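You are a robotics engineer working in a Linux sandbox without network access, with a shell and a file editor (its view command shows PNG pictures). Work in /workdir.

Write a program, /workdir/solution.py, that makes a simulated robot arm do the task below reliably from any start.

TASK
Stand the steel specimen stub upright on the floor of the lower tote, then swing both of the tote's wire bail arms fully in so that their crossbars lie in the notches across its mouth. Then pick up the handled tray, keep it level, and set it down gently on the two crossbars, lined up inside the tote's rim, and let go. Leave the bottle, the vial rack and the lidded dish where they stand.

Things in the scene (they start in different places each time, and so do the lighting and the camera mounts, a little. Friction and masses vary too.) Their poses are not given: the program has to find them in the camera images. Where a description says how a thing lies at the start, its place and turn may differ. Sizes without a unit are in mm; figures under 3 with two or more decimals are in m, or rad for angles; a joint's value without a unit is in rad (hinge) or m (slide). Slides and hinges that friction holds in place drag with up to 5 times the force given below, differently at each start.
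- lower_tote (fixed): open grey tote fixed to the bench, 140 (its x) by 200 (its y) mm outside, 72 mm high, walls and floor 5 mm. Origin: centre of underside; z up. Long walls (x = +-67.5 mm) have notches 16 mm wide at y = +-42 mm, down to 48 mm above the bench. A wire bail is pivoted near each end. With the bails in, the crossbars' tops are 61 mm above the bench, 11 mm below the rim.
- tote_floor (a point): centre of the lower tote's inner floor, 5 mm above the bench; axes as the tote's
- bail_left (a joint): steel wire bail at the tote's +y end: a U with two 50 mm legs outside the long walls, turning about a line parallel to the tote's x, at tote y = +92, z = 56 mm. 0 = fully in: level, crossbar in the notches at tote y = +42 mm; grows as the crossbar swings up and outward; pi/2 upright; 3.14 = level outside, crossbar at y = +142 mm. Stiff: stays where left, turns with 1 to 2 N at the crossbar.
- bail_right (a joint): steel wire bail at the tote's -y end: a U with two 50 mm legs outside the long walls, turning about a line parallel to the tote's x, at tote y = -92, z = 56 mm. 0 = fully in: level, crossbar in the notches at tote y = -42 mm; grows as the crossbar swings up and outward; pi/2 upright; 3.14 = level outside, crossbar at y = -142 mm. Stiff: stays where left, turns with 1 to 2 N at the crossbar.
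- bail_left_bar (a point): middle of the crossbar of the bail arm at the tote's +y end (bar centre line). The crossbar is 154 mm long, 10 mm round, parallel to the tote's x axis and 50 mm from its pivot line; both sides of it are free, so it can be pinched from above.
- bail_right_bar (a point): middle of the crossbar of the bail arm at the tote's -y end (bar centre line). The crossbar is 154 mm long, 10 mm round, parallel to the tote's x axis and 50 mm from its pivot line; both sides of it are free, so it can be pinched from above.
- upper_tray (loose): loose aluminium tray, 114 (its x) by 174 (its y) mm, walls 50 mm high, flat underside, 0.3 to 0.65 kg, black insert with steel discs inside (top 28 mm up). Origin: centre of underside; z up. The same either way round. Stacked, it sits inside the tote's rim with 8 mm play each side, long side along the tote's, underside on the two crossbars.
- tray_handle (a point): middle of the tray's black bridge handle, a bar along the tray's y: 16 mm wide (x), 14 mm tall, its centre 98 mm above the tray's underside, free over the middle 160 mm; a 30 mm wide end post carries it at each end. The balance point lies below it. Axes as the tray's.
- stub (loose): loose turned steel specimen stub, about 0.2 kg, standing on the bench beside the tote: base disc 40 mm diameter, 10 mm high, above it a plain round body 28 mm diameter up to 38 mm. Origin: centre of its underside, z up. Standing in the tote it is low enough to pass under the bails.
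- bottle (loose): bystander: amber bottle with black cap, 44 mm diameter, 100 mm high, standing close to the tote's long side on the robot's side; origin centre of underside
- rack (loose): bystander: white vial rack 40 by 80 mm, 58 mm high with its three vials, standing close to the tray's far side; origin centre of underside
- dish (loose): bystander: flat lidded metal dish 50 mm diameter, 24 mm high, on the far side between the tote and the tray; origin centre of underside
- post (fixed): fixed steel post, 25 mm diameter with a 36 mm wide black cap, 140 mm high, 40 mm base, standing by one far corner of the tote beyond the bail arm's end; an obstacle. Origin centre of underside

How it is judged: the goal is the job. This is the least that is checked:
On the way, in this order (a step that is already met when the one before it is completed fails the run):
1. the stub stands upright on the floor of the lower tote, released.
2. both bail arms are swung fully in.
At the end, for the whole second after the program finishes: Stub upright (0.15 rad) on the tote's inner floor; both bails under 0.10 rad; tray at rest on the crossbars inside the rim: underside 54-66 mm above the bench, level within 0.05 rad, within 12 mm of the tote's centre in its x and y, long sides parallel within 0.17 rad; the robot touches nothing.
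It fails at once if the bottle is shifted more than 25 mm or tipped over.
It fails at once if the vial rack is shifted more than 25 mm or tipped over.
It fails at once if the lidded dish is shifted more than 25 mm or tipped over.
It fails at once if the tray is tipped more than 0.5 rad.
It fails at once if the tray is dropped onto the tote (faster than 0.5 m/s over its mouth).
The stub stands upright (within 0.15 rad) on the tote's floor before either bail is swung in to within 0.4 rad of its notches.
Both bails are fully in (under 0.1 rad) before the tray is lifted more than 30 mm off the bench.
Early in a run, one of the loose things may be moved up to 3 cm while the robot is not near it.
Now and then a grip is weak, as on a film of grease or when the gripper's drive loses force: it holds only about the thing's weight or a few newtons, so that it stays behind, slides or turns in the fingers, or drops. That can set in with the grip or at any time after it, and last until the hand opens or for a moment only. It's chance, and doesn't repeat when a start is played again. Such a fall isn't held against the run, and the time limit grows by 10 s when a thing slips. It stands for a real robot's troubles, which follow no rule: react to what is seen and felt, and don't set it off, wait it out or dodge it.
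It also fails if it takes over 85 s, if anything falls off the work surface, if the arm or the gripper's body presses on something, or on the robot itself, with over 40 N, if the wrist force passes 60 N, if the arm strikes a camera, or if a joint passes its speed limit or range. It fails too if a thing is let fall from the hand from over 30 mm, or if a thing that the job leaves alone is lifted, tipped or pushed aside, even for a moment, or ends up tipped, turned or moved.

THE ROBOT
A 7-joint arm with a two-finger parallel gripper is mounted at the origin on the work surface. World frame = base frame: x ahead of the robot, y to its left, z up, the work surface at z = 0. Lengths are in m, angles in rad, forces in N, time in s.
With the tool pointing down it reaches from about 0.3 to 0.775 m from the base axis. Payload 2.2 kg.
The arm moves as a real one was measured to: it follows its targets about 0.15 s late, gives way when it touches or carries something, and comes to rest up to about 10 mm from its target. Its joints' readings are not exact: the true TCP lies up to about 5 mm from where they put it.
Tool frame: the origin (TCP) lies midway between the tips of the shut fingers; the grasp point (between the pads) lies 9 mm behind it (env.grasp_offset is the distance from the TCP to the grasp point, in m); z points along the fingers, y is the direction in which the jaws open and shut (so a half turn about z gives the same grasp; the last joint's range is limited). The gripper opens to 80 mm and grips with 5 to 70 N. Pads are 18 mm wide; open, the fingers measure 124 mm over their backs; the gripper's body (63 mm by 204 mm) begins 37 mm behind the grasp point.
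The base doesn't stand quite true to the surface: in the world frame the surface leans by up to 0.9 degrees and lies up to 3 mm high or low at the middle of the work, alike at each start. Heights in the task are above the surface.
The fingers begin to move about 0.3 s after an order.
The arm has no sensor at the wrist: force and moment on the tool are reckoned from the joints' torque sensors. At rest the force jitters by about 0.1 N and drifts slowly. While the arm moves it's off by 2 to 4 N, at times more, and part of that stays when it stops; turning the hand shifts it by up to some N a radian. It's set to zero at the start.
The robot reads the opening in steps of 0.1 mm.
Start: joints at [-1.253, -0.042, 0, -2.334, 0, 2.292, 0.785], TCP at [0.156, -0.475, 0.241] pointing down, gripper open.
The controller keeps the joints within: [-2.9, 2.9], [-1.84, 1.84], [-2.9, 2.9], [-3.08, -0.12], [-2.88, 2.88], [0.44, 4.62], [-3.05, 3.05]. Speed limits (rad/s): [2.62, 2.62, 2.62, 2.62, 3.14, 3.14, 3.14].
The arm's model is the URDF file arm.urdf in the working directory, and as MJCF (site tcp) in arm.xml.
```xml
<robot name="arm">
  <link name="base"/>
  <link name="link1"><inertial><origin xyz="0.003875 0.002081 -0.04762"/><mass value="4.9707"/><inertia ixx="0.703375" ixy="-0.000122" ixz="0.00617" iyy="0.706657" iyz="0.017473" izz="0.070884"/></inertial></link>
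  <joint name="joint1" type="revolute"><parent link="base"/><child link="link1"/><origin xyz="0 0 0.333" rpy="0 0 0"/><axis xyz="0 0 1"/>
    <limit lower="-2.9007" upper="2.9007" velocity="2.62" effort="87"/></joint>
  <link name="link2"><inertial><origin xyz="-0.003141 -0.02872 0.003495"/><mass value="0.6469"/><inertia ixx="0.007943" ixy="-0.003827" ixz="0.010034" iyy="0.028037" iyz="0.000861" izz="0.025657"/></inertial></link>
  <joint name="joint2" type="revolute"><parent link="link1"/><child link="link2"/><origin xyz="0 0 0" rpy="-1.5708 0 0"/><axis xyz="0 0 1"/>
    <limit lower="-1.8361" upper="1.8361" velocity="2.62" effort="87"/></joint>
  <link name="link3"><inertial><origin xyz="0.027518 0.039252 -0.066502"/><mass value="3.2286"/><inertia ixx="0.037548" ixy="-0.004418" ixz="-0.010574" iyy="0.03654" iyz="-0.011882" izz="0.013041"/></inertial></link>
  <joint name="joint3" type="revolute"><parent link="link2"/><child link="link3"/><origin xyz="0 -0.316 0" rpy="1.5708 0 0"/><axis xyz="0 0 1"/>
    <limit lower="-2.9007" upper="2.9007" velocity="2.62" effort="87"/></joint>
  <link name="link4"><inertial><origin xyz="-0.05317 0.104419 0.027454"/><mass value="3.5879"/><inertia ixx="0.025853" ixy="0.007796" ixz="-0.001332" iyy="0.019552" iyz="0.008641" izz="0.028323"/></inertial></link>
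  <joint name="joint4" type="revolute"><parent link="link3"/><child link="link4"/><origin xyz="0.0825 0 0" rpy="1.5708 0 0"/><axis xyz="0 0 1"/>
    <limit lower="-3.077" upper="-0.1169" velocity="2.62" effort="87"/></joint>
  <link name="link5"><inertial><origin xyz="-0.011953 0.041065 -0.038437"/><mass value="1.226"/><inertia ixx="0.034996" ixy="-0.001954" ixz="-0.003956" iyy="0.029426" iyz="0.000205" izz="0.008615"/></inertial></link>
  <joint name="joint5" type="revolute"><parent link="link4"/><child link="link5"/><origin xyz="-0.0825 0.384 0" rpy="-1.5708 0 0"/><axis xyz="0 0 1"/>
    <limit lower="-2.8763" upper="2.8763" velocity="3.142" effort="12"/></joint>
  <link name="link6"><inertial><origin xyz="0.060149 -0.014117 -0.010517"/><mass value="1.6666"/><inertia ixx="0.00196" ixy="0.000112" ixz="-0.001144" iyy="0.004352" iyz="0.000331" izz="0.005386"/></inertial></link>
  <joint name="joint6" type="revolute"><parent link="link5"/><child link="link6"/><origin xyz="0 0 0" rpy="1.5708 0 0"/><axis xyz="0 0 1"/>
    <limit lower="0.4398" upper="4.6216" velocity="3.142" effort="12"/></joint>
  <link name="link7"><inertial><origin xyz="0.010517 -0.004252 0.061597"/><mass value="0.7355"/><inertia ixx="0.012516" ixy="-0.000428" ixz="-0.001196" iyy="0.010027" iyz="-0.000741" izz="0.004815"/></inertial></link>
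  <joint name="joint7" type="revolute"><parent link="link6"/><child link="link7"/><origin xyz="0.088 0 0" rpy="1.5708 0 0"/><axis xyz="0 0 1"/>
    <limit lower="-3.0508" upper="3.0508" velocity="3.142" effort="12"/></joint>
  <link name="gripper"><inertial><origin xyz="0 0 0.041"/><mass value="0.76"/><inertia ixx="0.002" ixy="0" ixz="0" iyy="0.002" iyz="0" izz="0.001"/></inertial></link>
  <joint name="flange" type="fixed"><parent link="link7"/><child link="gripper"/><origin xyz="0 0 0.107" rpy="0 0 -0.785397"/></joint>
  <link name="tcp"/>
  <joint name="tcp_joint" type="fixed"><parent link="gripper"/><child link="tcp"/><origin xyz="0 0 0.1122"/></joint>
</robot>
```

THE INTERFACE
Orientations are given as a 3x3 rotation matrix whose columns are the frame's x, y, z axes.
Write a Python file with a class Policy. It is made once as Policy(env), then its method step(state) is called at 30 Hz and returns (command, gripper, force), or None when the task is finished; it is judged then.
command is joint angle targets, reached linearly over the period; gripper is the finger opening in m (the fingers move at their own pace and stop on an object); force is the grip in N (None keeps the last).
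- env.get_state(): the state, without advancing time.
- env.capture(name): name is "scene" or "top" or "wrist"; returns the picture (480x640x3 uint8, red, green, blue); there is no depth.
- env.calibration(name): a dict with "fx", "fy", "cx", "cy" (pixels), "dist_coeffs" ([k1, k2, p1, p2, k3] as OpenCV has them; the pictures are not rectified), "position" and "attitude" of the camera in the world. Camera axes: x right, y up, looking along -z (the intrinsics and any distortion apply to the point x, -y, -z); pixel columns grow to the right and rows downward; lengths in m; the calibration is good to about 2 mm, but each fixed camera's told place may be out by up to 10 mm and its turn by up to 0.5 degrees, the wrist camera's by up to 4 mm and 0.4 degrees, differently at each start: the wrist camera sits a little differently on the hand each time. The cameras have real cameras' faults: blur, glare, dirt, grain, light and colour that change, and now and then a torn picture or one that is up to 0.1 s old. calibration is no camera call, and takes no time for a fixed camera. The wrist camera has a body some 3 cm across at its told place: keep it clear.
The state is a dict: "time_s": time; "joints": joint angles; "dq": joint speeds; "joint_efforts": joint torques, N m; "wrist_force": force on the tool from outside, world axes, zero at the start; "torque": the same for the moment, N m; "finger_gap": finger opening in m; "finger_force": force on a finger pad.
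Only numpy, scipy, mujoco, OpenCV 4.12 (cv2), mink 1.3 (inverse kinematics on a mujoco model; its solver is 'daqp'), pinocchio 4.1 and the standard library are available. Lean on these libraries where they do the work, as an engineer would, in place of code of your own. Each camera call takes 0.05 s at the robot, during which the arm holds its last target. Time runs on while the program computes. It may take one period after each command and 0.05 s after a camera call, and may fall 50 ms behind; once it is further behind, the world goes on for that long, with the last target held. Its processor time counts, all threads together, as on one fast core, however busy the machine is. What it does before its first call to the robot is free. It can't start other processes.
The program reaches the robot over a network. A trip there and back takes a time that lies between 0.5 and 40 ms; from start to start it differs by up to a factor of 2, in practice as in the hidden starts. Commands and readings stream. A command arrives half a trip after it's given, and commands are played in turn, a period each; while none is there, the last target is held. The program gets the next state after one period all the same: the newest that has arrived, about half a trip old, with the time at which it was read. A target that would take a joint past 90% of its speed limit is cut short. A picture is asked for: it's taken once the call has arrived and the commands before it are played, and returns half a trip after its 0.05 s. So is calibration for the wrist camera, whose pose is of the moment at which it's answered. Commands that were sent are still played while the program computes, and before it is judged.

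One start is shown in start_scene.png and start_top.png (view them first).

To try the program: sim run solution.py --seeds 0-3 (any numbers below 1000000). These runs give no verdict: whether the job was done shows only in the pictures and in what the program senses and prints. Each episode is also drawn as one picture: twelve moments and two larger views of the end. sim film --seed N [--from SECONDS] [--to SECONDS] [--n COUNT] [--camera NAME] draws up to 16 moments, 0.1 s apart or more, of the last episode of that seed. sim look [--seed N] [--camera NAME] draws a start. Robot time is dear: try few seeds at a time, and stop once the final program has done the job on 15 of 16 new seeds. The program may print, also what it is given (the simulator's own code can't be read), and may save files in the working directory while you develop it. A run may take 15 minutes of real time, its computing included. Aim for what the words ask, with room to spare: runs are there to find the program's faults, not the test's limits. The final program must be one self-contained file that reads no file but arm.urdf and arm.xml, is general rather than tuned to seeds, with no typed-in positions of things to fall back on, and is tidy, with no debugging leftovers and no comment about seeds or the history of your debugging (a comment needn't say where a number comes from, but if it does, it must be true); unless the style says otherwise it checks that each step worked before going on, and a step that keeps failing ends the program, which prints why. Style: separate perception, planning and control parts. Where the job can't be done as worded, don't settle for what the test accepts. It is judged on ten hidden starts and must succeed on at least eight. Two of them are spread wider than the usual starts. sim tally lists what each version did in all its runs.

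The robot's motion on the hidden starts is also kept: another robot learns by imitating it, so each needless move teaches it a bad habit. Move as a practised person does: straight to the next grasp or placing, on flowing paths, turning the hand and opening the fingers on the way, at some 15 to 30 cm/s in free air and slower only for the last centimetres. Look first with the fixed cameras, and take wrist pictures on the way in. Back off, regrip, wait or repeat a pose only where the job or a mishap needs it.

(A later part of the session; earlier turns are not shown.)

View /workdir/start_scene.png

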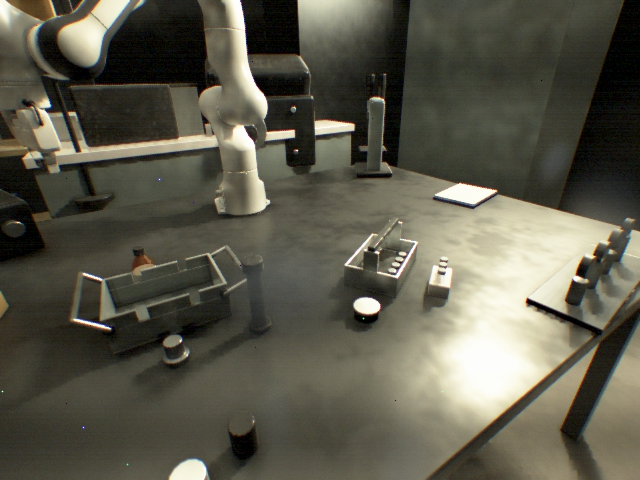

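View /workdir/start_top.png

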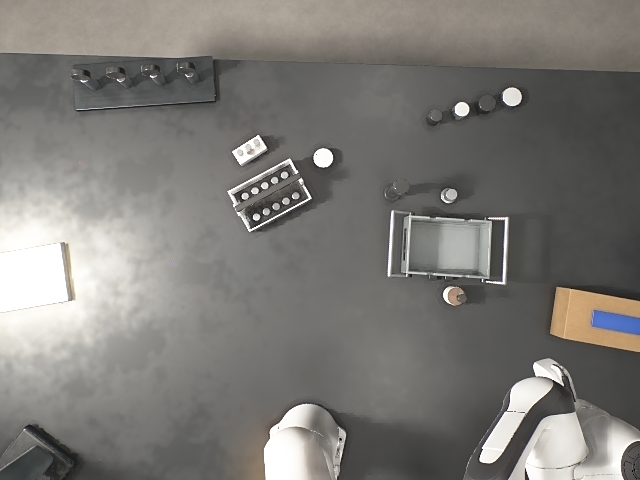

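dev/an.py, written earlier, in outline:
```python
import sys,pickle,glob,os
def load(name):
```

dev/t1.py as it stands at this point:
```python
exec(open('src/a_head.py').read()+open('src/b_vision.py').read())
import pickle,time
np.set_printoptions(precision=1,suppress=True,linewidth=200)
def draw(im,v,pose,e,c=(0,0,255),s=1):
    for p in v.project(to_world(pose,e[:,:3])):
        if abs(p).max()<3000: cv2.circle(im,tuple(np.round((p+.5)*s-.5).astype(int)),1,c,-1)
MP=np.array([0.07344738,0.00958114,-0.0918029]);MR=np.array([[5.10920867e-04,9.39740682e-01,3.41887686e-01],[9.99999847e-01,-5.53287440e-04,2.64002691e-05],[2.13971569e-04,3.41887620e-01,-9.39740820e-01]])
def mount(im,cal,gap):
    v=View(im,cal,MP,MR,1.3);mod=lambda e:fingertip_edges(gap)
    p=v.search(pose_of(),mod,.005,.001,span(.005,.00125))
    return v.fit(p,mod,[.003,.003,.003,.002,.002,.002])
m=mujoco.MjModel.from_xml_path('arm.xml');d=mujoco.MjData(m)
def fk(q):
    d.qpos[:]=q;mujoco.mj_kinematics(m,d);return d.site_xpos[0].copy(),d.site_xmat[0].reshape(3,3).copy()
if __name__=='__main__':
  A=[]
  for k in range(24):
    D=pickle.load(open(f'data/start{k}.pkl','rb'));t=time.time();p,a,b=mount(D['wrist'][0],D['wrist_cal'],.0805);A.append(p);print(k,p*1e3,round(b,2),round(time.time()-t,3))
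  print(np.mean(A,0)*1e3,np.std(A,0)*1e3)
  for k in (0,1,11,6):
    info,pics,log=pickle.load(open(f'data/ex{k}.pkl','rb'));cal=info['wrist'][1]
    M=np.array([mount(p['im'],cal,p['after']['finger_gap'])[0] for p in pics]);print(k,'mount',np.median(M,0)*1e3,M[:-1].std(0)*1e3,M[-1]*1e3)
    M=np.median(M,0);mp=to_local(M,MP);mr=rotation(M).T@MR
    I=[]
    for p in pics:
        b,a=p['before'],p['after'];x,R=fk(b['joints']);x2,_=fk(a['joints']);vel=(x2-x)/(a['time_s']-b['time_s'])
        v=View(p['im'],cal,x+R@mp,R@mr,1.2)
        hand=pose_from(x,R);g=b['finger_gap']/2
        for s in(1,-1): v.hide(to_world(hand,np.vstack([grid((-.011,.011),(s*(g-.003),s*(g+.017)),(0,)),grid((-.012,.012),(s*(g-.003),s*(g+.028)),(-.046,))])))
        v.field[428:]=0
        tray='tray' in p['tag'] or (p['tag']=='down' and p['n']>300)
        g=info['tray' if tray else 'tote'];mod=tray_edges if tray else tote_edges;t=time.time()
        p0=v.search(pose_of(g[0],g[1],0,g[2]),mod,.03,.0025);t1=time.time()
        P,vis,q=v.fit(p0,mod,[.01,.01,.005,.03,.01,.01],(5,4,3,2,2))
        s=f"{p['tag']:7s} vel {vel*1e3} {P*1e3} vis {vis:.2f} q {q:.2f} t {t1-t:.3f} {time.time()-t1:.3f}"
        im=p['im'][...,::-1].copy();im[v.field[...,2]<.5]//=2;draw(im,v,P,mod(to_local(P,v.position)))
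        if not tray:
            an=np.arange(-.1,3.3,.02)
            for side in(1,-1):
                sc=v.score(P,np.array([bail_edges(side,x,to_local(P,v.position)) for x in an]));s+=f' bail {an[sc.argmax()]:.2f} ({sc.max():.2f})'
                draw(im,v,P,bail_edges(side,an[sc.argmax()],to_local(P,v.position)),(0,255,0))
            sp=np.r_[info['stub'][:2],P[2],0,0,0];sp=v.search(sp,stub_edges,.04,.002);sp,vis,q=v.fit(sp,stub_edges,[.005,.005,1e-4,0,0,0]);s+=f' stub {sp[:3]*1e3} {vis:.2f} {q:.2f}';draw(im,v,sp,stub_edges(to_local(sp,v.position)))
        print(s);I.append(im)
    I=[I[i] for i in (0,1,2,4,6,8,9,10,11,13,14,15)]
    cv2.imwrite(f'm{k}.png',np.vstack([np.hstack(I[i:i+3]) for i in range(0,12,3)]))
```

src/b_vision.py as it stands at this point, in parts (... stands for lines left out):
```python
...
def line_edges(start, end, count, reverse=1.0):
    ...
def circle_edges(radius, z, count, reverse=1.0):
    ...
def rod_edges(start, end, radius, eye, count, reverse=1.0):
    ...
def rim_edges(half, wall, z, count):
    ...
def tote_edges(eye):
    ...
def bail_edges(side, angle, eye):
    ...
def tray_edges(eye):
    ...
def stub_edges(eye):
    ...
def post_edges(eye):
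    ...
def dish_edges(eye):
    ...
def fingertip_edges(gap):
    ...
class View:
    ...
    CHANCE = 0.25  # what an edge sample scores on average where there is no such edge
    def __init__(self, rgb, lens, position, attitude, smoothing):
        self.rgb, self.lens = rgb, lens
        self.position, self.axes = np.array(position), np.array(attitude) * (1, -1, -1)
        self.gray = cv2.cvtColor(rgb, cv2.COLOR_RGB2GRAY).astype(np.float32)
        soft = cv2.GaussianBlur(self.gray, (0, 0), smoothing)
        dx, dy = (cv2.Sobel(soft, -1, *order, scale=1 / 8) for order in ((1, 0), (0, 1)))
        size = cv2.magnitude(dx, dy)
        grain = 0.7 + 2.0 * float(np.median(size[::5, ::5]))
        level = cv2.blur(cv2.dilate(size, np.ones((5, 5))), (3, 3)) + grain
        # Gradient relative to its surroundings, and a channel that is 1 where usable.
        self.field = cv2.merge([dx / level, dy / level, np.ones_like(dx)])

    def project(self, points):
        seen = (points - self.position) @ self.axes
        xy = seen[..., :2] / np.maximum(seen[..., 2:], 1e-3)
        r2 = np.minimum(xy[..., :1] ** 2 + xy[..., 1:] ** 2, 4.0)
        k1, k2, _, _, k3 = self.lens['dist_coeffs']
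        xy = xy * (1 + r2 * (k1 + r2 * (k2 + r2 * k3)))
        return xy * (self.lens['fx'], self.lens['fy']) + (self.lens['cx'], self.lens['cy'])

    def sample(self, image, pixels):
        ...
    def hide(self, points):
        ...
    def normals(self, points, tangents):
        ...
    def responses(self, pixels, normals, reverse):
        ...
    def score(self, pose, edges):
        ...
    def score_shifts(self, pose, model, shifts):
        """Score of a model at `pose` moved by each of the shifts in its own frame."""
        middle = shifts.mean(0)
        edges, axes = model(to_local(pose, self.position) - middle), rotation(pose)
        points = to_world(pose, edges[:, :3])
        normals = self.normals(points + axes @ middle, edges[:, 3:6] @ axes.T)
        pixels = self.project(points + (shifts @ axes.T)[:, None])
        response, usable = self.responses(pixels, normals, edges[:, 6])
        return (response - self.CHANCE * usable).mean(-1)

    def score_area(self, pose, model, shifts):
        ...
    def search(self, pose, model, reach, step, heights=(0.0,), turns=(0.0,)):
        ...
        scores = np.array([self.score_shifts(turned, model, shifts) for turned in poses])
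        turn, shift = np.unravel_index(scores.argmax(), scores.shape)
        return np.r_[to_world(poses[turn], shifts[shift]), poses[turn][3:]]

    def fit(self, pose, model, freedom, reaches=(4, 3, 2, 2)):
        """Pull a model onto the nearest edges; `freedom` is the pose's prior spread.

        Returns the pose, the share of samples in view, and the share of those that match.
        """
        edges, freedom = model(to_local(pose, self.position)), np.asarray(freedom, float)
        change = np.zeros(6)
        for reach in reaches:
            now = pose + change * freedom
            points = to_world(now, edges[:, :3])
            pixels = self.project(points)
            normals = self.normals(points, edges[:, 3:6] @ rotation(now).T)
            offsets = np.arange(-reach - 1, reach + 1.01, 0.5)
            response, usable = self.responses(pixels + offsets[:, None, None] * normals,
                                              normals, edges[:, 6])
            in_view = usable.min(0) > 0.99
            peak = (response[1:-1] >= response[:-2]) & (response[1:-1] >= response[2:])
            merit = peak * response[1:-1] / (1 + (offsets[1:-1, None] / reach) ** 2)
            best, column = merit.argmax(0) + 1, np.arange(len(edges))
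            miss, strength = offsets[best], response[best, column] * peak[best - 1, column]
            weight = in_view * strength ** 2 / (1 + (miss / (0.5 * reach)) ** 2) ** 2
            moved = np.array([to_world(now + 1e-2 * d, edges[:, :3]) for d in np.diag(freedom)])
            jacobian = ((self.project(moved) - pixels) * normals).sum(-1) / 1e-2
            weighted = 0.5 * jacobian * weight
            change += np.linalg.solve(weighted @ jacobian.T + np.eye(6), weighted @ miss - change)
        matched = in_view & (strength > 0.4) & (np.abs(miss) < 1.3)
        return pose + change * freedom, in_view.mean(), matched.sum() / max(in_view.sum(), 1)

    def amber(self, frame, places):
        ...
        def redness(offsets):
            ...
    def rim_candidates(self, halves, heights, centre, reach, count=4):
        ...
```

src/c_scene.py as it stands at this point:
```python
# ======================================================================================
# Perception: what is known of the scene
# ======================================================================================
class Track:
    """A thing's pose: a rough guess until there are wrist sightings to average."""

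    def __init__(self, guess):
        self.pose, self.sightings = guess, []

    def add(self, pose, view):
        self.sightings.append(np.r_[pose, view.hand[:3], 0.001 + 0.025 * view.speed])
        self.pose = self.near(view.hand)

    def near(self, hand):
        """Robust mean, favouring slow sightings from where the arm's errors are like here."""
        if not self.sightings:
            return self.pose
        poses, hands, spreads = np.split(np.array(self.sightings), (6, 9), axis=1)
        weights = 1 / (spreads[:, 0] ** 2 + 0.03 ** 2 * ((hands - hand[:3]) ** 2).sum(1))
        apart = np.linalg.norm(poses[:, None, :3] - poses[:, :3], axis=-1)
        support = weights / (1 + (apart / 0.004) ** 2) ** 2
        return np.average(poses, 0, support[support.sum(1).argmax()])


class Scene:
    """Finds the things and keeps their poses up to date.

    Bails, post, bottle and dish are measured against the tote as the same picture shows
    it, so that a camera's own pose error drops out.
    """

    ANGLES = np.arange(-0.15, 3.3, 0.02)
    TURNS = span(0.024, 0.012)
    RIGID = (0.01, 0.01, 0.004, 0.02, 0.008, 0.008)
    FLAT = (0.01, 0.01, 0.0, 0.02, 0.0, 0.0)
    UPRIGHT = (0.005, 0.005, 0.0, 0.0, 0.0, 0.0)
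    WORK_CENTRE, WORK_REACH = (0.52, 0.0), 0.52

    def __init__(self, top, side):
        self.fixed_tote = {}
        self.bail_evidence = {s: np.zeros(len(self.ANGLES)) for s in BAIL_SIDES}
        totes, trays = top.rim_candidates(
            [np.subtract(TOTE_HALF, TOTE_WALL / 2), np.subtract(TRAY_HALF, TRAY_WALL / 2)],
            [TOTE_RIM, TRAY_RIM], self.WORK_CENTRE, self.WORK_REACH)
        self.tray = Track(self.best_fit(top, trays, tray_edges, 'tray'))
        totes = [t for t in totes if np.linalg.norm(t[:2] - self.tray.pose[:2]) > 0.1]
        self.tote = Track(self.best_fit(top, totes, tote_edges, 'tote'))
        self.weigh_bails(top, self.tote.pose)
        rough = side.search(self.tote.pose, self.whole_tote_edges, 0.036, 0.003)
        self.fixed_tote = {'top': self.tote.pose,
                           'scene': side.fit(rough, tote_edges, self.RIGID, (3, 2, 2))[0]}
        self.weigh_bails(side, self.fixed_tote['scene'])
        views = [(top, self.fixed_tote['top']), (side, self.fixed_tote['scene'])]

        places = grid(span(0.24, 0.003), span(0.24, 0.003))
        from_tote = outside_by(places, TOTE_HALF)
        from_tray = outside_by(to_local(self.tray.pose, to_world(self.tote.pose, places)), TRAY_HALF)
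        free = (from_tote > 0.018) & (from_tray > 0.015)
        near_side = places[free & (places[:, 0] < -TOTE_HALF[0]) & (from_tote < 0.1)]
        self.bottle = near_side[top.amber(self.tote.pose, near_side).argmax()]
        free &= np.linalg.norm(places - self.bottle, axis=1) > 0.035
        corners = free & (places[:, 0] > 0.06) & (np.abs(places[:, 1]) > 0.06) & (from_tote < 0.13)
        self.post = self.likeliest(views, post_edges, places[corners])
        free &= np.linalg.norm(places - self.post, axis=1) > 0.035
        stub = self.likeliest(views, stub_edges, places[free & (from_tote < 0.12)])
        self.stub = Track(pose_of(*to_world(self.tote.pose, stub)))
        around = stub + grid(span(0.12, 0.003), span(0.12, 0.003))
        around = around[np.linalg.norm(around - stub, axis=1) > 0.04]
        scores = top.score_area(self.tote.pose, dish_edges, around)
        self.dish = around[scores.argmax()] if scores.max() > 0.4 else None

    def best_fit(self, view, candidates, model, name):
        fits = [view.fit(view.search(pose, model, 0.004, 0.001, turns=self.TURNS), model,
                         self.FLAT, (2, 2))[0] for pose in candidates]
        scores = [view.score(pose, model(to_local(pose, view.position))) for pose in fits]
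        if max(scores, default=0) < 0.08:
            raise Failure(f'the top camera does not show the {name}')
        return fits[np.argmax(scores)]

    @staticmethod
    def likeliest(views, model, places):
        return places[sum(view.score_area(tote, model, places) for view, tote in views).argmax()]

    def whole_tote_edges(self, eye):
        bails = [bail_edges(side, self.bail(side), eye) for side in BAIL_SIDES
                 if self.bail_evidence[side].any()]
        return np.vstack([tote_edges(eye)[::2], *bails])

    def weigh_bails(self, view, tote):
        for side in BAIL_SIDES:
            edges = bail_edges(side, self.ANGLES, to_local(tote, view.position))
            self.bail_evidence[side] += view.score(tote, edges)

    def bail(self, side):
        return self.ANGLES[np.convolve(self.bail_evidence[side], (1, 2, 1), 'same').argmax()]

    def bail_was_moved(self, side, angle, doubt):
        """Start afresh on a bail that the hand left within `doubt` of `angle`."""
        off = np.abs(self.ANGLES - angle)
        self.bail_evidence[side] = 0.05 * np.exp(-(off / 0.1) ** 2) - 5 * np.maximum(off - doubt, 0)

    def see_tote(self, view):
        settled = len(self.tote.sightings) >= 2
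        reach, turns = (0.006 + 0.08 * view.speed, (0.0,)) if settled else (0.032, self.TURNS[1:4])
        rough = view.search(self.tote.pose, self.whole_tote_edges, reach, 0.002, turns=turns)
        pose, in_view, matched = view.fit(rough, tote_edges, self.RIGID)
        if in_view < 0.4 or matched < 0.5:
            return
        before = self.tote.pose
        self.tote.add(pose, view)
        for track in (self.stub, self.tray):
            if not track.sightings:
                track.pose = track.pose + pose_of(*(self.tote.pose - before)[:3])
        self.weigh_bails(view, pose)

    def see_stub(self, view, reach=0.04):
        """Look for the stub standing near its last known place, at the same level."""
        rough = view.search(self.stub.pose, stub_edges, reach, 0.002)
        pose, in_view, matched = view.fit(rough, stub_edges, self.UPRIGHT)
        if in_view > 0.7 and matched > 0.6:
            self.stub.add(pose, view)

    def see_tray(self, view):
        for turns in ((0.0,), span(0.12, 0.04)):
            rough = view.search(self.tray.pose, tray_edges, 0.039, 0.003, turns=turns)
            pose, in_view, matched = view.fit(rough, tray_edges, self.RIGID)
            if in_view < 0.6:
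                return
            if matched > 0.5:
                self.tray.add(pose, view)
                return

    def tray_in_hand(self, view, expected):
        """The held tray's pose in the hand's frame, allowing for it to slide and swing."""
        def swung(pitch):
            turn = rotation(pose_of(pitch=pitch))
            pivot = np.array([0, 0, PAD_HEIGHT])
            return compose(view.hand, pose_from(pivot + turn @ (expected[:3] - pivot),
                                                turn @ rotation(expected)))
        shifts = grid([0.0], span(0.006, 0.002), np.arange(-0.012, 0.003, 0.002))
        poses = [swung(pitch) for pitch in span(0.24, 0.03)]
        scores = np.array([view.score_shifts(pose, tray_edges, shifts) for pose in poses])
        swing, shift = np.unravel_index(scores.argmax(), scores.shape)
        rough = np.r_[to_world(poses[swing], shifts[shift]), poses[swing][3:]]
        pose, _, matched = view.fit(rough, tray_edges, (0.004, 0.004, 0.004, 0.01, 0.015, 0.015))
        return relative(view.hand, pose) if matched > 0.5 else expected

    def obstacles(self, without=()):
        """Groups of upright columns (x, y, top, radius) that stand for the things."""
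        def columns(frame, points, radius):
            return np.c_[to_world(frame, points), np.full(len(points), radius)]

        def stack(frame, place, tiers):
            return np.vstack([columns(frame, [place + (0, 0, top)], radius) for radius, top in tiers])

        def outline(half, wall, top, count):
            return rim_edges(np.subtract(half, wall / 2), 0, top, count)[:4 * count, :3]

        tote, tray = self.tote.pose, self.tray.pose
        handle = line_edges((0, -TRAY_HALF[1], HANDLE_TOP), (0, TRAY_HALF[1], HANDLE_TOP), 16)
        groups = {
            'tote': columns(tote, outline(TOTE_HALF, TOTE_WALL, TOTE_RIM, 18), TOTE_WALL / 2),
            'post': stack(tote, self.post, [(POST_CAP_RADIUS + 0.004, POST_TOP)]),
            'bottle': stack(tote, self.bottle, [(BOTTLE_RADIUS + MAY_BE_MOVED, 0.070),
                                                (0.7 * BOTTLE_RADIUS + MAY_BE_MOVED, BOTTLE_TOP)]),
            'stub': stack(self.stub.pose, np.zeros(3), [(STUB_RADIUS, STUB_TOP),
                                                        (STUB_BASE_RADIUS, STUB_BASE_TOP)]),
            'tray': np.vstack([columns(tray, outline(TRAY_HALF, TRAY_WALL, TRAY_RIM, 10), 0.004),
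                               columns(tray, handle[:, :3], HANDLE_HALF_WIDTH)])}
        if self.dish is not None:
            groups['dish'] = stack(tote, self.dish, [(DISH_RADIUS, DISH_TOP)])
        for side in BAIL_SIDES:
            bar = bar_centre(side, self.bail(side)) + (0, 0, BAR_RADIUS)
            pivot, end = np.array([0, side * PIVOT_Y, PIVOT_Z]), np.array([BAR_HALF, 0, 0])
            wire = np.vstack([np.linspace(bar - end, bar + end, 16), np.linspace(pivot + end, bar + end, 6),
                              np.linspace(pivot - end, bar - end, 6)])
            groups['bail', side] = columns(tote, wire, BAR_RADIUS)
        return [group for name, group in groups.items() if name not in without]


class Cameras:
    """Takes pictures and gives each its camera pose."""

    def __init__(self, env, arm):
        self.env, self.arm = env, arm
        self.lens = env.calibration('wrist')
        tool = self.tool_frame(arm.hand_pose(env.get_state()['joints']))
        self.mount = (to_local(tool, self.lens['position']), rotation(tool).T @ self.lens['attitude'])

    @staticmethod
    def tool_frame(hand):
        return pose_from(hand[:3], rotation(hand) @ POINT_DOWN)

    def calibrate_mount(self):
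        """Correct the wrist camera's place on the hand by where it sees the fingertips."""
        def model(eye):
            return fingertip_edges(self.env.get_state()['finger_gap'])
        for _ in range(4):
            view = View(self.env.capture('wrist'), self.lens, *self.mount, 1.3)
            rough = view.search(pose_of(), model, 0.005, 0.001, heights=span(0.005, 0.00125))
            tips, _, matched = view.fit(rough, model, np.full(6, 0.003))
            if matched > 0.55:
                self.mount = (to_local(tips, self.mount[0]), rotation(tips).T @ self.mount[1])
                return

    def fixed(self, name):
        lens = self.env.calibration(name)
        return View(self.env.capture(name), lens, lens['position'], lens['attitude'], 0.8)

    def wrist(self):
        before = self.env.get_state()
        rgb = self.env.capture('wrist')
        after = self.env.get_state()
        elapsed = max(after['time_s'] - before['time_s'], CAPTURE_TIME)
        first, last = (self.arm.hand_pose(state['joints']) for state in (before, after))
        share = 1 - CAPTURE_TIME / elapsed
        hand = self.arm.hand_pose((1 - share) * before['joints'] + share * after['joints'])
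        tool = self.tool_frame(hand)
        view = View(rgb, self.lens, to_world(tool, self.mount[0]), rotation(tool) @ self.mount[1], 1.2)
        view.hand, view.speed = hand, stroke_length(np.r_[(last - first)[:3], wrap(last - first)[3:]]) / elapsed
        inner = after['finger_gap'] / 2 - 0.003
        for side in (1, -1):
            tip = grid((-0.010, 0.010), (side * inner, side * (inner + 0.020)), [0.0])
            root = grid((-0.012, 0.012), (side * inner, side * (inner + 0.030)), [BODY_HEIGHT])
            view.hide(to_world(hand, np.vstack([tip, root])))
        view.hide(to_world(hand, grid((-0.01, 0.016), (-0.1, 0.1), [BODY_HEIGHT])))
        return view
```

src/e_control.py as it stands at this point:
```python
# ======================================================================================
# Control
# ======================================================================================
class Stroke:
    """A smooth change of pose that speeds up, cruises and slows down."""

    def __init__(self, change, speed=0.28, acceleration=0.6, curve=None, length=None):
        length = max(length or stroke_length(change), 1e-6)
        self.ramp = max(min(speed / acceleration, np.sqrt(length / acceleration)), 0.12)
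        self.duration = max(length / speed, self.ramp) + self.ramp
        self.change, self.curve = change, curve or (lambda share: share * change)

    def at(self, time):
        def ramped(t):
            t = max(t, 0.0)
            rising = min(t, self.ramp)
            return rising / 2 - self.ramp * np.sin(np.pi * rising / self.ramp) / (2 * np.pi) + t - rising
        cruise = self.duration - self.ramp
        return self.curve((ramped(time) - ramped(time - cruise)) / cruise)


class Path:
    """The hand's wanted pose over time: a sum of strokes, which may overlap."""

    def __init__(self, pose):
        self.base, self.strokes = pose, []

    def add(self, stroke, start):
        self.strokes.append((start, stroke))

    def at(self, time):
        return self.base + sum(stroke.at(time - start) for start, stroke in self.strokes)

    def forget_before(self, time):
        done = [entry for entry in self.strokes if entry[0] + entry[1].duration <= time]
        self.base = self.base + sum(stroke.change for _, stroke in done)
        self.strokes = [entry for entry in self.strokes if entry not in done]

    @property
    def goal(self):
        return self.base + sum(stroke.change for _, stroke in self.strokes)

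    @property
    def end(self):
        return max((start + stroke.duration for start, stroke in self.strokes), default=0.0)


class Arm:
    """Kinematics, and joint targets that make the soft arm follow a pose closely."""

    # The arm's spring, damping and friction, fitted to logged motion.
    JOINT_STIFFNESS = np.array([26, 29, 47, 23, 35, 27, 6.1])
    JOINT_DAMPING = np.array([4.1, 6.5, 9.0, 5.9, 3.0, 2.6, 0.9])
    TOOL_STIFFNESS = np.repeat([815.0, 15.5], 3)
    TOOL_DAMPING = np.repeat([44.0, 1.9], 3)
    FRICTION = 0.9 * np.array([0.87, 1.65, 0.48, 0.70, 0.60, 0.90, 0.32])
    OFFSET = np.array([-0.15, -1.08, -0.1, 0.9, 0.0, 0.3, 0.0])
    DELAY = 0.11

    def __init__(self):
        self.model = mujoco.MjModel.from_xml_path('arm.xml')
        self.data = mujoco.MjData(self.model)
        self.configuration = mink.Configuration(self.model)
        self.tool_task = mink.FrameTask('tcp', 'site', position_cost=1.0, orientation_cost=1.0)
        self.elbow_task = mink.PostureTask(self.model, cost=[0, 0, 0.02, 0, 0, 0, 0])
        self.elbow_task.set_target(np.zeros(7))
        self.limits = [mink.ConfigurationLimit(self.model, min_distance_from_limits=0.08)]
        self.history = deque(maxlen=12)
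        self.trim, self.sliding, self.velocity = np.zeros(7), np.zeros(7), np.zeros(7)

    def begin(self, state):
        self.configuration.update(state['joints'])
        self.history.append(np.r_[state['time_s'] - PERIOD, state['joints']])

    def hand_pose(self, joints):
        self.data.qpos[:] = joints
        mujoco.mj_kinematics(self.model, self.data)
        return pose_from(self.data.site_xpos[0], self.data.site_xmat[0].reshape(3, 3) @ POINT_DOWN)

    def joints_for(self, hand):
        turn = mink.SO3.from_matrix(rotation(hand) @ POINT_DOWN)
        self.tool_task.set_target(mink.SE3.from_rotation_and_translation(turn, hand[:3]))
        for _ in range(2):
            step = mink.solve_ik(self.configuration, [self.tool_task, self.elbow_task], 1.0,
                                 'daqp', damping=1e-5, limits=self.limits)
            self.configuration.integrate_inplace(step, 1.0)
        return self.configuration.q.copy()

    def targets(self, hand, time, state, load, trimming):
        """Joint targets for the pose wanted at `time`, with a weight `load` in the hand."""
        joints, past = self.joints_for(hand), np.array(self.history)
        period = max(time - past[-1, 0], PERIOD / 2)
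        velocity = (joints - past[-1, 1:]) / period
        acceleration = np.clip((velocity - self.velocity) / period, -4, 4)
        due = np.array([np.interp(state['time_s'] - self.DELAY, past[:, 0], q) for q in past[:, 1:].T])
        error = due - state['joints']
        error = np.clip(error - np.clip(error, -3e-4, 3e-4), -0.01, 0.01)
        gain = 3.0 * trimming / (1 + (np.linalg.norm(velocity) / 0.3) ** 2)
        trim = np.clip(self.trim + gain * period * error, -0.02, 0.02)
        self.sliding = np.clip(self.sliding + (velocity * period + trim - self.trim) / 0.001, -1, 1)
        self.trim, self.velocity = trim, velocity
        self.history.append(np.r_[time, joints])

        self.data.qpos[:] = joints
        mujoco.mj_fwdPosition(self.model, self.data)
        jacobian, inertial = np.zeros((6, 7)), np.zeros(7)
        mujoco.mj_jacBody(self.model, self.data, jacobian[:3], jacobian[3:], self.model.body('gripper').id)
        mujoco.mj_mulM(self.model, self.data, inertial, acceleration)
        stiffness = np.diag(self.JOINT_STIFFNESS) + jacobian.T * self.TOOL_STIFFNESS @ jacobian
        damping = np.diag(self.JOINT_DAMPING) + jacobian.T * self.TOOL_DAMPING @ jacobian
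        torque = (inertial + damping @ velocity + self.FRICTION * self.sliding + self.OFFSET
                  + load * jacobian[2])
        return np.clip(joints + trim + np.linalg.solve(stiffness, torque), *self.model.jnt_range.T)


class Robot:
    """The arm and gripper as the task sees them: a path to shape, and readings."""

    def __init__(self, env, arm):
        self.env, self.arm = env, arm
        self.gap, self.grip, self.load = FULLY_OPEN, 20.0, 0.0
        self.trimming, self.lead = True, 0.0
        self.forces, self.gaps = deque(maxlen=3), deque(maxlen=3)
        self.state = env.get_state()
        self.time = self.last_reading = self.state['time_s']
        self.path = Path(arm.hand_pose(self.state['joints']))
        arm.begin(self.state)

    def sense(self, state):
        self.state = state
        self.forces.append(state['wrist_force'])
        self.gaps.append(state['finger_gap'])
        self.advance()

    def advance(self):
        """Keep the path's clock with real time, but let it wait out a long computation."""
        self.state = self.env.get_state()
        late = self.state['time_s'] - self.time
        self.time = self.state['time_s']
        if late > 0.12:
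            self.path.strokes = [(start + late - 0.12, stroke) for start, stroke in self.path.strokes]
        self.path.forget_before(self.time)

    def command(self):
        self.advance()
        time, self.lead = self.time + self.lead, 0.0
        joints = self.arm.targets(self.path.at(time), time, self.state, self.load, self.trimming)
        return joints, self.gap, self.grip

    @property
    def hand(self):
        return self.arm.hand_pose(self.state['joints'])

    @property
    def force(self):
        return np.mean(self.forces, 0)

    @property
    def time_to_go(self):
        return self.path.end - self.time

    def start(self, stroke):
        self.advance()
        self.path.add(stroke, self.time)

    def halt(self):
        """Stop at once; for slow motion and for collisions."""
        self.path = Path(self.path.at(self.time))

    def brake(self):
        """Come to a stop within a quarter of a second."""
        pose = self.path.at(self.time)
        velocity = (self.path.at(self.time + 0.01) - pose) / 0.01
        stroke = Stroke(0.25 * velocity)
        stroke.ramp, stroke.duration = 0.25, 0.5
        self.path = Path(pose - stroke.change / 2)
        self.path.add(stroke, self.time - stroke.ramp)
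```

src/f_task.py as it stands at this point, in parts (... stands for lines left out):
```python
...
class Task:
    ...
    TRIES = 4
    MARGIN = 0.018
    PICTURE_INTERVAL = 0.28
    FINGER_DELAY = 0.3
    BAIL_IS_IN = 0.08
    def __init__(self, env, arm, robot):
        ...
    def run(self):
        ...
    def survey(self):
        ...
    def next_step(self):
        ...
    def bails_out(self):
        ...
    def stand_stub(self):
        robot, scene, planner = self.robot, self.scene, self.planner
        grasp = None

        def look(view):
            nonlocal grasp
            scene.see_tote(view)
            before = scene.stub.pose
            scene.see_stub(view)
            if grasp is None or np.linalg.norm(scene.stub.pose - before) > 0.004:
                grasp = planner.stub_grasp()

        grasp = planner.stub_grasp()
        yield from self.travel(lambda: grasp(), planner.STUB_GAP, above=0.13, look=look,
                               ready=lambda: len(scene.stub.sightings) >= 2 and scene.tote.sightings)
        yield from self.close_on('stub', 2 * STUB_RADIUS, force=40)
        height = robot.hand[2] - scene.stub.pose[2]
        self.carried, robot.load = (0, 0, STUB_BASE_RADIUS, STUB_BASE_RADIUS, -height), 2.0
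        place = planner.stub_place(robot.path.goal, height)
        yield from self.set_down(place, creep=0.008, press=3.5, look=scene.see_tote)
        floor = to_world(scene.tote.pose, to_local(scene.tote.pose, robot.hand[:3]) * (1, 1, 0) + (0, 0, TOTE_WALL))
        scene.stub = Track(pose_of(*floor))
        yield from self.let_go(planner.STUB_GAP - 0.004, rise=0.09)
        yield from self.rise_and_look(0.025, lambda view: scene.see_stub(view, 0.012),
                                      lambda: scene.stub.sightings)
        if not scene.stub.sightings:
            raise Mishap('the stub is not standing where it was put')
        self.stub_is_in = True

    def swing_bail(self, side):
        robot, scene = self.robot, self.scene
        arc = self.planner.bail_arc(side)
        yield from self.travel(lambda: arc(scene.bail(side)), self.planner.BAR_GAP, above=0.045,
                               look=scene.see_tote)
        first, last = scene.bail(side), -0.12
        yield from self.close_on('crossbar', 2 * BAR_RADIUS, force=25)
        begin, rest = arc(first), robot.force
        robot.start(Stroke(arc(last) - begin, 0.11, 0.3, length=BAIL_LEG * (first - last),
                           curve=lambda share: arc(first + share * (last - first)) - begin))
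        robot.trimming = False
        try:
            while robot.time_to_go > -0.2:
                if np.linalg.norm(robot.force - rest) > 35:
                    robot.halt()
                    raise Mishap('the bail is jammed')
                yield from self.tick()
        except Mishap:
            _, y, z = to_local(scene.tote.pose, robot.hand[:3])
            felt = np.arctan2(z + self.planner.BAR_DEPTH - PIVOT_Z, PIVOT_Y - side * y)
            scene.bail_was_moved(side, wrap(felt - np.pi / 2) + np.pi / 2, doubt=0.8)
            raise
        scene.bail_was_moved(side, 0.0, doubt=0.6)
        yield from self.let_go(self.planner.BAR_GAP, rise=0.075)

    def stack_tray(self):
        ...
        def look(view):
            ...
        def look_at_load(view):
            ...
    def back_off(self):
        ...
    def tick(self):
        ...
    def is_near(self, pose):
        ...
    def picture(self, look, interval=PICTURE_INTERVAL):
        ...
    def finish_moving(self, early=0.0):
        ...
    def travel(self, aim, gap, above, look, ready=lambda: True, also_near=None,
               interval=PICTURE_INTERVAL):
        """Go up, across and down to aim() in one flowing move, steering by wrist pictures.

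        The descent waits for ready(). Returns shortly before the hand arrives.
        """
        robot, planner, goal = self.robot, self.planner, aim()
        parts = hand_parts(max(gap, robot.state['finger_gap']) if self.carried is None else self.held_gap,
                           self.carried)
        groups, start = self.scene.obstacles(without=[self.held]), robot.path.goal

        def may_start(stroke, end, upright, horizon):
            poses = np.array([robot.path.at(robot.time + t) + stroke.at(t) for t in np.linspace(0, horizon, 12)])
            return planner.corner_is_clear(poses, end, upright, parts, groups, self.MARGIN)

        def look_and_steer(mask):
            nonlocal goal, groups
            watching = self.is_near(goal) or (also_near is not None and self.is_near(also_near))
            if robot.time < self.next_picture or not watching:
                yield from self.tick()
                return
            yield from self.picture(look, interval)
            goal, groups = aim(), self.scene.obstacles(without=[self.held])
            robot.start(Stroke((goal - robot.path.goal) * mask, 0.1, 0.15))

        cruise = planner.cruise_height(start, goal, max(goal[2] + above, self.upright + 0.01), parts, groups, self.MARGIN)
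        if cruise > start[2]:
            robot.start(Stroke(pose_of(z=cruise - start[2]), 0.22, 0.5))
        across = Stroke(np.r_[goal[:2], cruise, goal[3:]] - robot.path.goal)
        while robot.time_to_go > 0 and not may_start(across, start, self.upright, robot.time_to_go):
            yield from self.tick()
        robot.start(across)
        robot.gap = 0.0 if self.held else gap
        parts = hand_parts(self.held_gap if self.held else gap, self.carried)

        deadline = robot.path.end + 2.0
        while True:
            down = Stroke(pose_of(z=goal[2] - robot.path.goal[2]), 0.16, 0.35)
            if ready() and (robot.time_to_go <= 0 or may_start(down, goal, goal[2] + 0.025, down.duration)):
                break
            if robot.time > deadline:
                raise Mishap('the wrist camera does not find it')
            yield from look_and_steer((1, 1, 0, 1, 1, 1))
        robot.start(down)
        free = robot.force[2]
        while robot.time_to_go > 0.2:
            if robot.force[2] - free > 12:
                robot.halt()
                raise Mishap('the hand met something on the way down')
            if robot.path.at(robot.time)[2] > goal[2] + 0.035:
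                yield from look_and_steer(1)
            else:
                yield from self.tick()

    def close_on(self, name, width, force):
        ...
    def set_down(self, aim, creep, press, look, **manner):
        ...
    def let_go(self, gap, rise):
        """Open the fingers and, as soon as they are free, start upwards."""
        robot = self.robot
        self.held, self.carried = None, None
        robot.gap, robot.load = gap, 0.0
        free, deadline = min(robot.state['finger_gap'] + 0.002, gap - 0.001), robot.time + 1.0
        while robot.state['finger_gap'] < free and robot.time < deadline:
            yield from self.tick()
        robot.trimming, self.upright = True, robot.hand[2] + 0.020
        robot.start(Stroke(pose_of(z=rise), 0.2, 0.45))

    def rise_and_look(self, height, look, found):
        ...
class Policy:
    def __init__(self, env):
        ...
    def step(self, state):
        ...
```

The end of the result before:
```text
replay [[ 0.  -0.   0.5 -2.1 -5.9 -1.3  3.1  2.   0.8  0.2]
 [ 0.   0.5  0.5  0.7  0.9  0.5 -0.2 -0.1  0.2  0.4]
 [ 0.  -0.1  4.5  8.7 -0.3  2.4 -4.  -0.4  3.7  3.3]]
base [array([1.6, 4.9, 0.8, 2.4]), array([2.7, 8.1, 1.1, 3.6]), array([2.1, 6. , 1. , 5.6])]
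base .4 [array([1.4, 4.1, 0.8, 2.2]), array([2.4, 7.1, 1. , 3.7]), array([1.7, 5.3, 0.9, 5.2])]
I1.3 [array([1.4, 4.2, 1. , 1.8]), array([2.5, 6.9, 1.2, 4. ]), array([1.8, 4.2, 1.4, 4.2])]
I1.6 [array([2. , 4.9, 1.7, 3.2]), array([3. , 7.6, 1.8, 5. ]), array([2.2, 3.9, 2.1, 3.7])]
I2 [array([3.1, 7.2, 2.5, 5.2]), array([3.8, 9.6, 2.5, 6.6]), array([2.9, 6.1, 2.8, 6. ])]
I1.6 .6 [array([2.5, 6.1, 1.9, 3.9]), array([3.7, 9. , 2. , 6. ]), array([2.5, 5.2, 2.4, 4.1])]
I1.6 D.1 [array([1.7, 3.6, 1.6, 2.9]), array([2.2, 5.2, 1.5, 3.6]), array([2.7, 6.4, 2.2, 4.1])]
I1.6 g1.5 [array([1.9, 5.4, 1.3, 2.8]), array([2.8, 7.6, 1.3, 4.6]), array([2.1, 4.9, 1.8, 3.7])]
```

```bash
cd /workdir; python - <<'E'
def edit(f,*pairs):
    s=open(f).read()
    for a,b in pairs:
        assert a in s,a
        s=s.replace(a,b)
    open(f,'w').write(s)
edit('src/b_vision.py',
('''        self.position, self.axes = np.array(position), np.array(attitude) * (1, -1, -1)
''','''        self.position, self.axes = np.array(position), np.array(attitude) * (1, -1, -1)
        self.hand, self.speed = None, 0.0  # known for wrist pictures
'''),
('''        seen = (points - self.position) @ self.axes
        xy = seen[..., :2] / np.maximum(seen[..., 2:], 1e-3)
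        r2 = np.minimum(xy[..., :1] ** 2 + xy[..., 1:] ** 2, 4.0)
        k1, k2, _, _, k3 = self.lens['dist_coeffs']
        xy = xy * (1 + r2 * (k1 + r2 * (k2 + r2 * k3)))
        return xy * (self.lens['fx'], self.lens['fy']) + (self.lens['cx'], self.lens['cy'])
''','''        return self.pixels(*np.moveaxis((points - self.position) @ self.axes, -1, 0))

    def pixels(self, right, down, depth):
        depth = np.maximum(depth, 1e-3)
        x, y, lens = right / depth, down / depth, self.lens
        r2 = np.minimum(x * x + y * y, 4.0)
        k1, k2, _, _, k3 = map(float, lens['dist_coeffs'])
        bend = 1 + r2 * (k1 + r2 * (k2 + r2 * k3))
        return np.stack([x * bend * lens['fx'] + lens['cx'], y * bend * lens['fy'] + lens['cy']], -1)
'''),
('''        pixels = self.project(points + (shifts @ axes.T)[:, None])
        response, usable = self.responses(pixels, normals, edges[:, 6])
''','''        seen = np.float32((points - self.position) @ self.axes).T[:, None, :]
        moved = np.float32(shifts @ axes.T @ self.axes).T[:, :, None]
        response, usable = self.responses(self.pixels(*(seen + moved)), np.float32(normals),
                                          np.float32(edges[:, 6]))
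'''),
('''        Returns the pose, the share of samples in view, and the share of those that match.
''','''        Bright things look wider than they are; this bloom is fitted too. Returns the pose,
        the share of samples in view, and the share that match of those not washed out.
'''),
('''        change = np.zeros(6)
        for reach in reaches:
            now = pose + change * freedom
''','''        change, bloom = np.zeros(7), -0.3 * (edges[:, 6] < 1)
        for reach in reaches:
            now = pose + change[:6] * freedom
'''),
('''            offsets = np.arange(-reach - 1, reach + 1.01, 0.5)
''','''            pixels, unbloomed = pixels + (change[6] * bloom)[:, None] * normals, pixels
            offsets = np.arange(-reach - 1, reach + 1.01, 0.5)
'''),
('''            jacobian = ((self.project(moved) - pixels) * normals).sum(-1) / 1e-2
''','''            jacobian = np.vstack([((self.project(moved) - unbloomed) * normals).sum(-1) / 1e-2, bloom])
'''),('np.eye(6)','np.eye(7)'),
('''        matched = in_view & (strength > 0.4) & (np.abs(miss) < 1.3)
        return pose + change * freedom, in_view.mean(), matched.sum() / max(in_view.sum(), 1)
''','''        matched = in_view & (strength > 0.35) & (np.abs(miss) < 1.6)
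        washed_out = self.sample(self.gray, pixels + np.multiply.outer((-3, 3), normals)).min(0) > 235
        telling = matched | (in_view & ~washed_out)
        quality = matched.sum() / max(telling.sum(), 0.5 * in_view.sum(), 1)
        return pose + change[:6] * freedom, in_view.mean(), quality
'''))
edit('src/c_scene.py',
('''(0.032, self.TURNS[1:4])
        rough = view.search(self.tote.pose, self.whole_tote_edges, reach, 0.002, turns=turns)''','''(0.030, self.TURNS[::2])
        rough = view.search(self.tote.pose, self.whole_tote_edges, reach, 0.002, turns=turns)'''),
('in_view < 0.4 or matched < 0.5','in_view < 0.4 or matched < 0.45'),
('pose_of(*(self.tote.pose - before)[:3])','pose_of(*(self.tote.pose - before)[:4])'),
('matched > 0.6:','matched > 0.55:'))
edit('src/e_control.py',('speed=0.28, acceleration=0.6','speed=0.27, acceleration=0.45'),
('''    def brake(self):''','''    def rest_here(self):
        """Stop lowering, and ease off what is left of the push."""
        self.halt()
        self.start(Stroke(pose_of(z=max(self.hand[2] - 0.001 - self.path.goal[2], 0))))

    def brake(self):'''))
edit('src/f_task.py',('''        robot.halt()
        robot.trimming = False
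''','''        robot.rest_here()
        robot.trimming = False
'''),('0.22, 0.5))','0.2, 0.4))'),('0.16, 0.35)','0.15, 0.3)'),('0.2, 0.45))','0.2, 0.4))'),('robot.time_to_go > 0.2:','robot.time_to_go > 0.28:'),
('''above=0.13, look=look,
''','''above=0.14, look=look, also_near=scene.tote.pose,
'''),('< 0.17','< 0.19'),
('''        scene.bail_was_moved(side, 0.0, doubt=0.6)
''','''        scene.bail_was_moved(side, 0.0, doubt=0.6)
        robot.rest_here()
'''))
E
cp dev/tune.py /tmp/; cat > dev/refit.py <<'E'
import sys;sys.path.insert(0,'dev')
from an import *
import time
L=load(sys.argv[1])
for t,n,p,vis,q,k in L['fits']:
    e=L['views'][k]
    if e[2] is None or n not in sys.argv[2:]: continue
    v=view(e);fr=Scene.UPRIGHT if n=='stub_edges' else Scene.RIGID
    p2,vis2,q2=v.fit(p,globals()[n],fr)
    w=[v.fit(p+pose_of(*d),globals()[n],fr)[2] for d in((.012,.008),(-.02,.015),(0,-.028))]
    print(f'{t:.2f} {n}',p2*1e3,f'vis {vis2:.2f} q {q:.2f}->{q2:.2f} wrong',np.round(w,2).tolist())
E
sh dev/build.sh; python dev/refit.py last tote_edges stub_edges | awk 'NR<8 || NR>46'
```

```text
2.72 tote_edges [ 525.3 -116.9   -0.4 -257.8   -2.6   -1.7] vis 1.00 q 0.43->0.68 wrong [0.23, 0.1, 0.15]
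2.72 stub_edges [ 660.6 -146.9    0.     0.     0.     0. ] vis 1.00 q 0.74->0.88 wrong [0.22, 0.06, 0.18]
2.98 tote_edges [ 525.6 -121.1    1.3 -268.6   -7.3    4.7] vis 1.00 q 0.49->0.58 wrong [0.15, 0.2, 0.18]
3.02 stub_edges [ 660.2 -149.9    0.     0.     0.     0. ] vis 1.00 q 0.51->0.82 wrong [0.03, 0.13, 0.1]
3.32 tote_edges [ 525.6 -121.9    1.9 -266.8   -0.5    2.1] vis 0.68 q 0.48->0.51 wrong [0.12, 0.2, 0.09]
3.37 stub_edges [ 660.1 -151.5    0.     0.     0.     0. ] vis 1.00 q 0.84->0.98 wrong [0.1, 0.23, 0.08]
3.66 tote_edges [ 525.7 -121.9    2.  -267.1   -0.1    2. ] vis 0.68 q 0.47->0.49 wrong [0.1, 0.12, 0.09]
10.62 tote_edges [ 526.6 -122.1    1.3 -262.    -2.5    1.3] vis 0.52 q 0.61->0.29 wrong [0.08, 0.2, 0.09]
10.62 stub_edges [ 660.5 -151.5    0.     0.     0.     0. ] vis 1.00 q 0.86->0.98 wrong [0.1, 0.16, 0.12]
10.94 tote_edges [ 527.8 -118.2    1.2 -269.8   -2.2    1.5] vis 0.11 q 0.00->0.37 wrong [0.4, 0.0, 0.19]
10.94 stub_edges [ 660.1 -151.3    0.     0.     0.     0. ] vis 1.00 q 0.63->0.88 wrong [0.08, 0.13, 0.23]
12.17 tote_edges [ 506.1 -133.3    1.3 -270.    -2.3    1.5] vis 0.00 q 0.00->0.00 wrong [0.0, 0.0, 0.0]
12.49 tote_edges [ 526.8 -120.2    1.3 -264.7   -2.1    2. ] vis 0.42 q 0.27->0.40 wrong [0.1, 0.28, 0.11]
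12.82 tote_edges [ 522.  -123.1    2.4 -269.3    2.7    1.6] vis 1.00 q 0.46->0.56 wrong [0.18, 0.19, 0.12]
14.98 stub_edges [ 547.6 -138.4    6.4    0.     0.     0. ] vis 1.00 q 0.23->0.65 wrong [0.05, 0.19, 0.19]
15.31 stub_edges [ 547.2 -138.6    6.4    0.     0.     0. ] vis 1.00 q 0.42->0.85 wrong [0.52, 0.23, 0.28]
15.63 stub_edges [ 547.4 -138.5    6.4    0.     0.     0. ] vis 1.00 q 0.40->0.88 wrong [0.14, 0.19, 0.28]
15.97 stub_edges [ 547.2 -138.5    6.4    0.     0.     0. ] vis 1.00 q 0.47->0.88 wrong [0.38, 0.28, 0.23]
16.66 tote_edges [ 526.1 -118.9    1.3 -266.1   -7.7    4.2] vis 1.00 q 0.54->0.76 wrong [0.11, 0.08, 0.11]
16.66 stub_edges [ 547.3 -138.5    6.5    0.     0.     0. ] vis 1.00 q 0.44->0.85 wrong [0.29, 0.09, 0.14]
16.98 tote_edges [ 526.2 -119.1    1.5 -267.1   -9.     2.6] vis 1.00 q 0.53->0.78 wrong [0.22, 0.14, 0.1]
16.98 stub_edges [ 547.6 -138.6    6.5    0.     0.     0. ] vis 1.00 q 0.45->0.88 wrong [0.19, 0.23, 0.23]
17.31 tote_edges [ 526.1 -119.     1.3 -266.1   -8.8    4.3] vis 1.00 q 0.56->0.89 wrong [0.21, 0.08, 0.23]
17.31 stub_edges [ 547.6 -138.6    6.4    0.     0.     0. ] vis 1.00 q 0.58->0.93 wrong [0.22, 0.28, 0.27]
17.64 tote_edges [ 526.3 -119.     1.4 -267.7   -9.1    3.5] vis 1.00 q 0.62->0.86 wrong [0.21, 0.12, 0.17]
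17.64 stub_edges [ 547.8 -138.6    6.5    0.     0.     0. ] vis 1.00 q 0.52->0.89 wrong [0.28, 0.19, 0.28]
17.97 tote_edges [ 526.  -119.     1.5 -267.2   -7.2    2.8] vis 1.00 q 0.62->0.84 wrong [0.2, 0.12, 0.24]
17.97 stub_edges [ 547.8 -138.7    6.5    0.     0.     0. ] vis 1.00 q 0.50->0.93 wrong [0.28, 0.23, 0.26]
18.29 tote_edges [ 526.2 -119.     1.4 -266.7   -7.5    3.5] vis 1.00 q 0.53->0.84 wrong [0.21, 0.1, 0.2]
18.29 stub_edges [ 547.6 -138.6    6.5    0.     0.     0. ] vis 1.00 q 0.57->0.89 wrong [0.28, 0.23, 0.23]
18.62 tote_edges [ 526.2 -119.     1.4 -267.    -8.1    3.3] vis 1.00 q 0.53->0.86 wrong [0.2, 0.11, 0.22]
18.62 stub_edges [ 547.5 -138.6    6.5    0.     0.     0. ] vis 1.00 q 0.53->0.89 wrong [0.28, 0.33, 0.19]
18.96 tote_edges [ 526.2 -118.9    1.5 -266.6   -9.1    3.5] vis 1.00 q 0.58->0.85 wrong [0.2, 0.13, 0.19]
18.96 stub_edges [ 547.6 -138.7    6.6    0.     0.     0. ] vis 1.00 q 0.53->0.93 wrong [0.28, 0.23, 0.2]
19.28 tote_edges [ 526.2 -119.     1.5 -266.7   -9.4    2.5] vis 1.00 q 0.62->0.86 wrong [0.2, 0.14, 0.18]
19.28 stub_edges [ 547.6 -138.7    6.6    0.     0.     0. ] vis 1.00 q 0.51->0.93 wrong [0.23, 0.23, 0.36]
```

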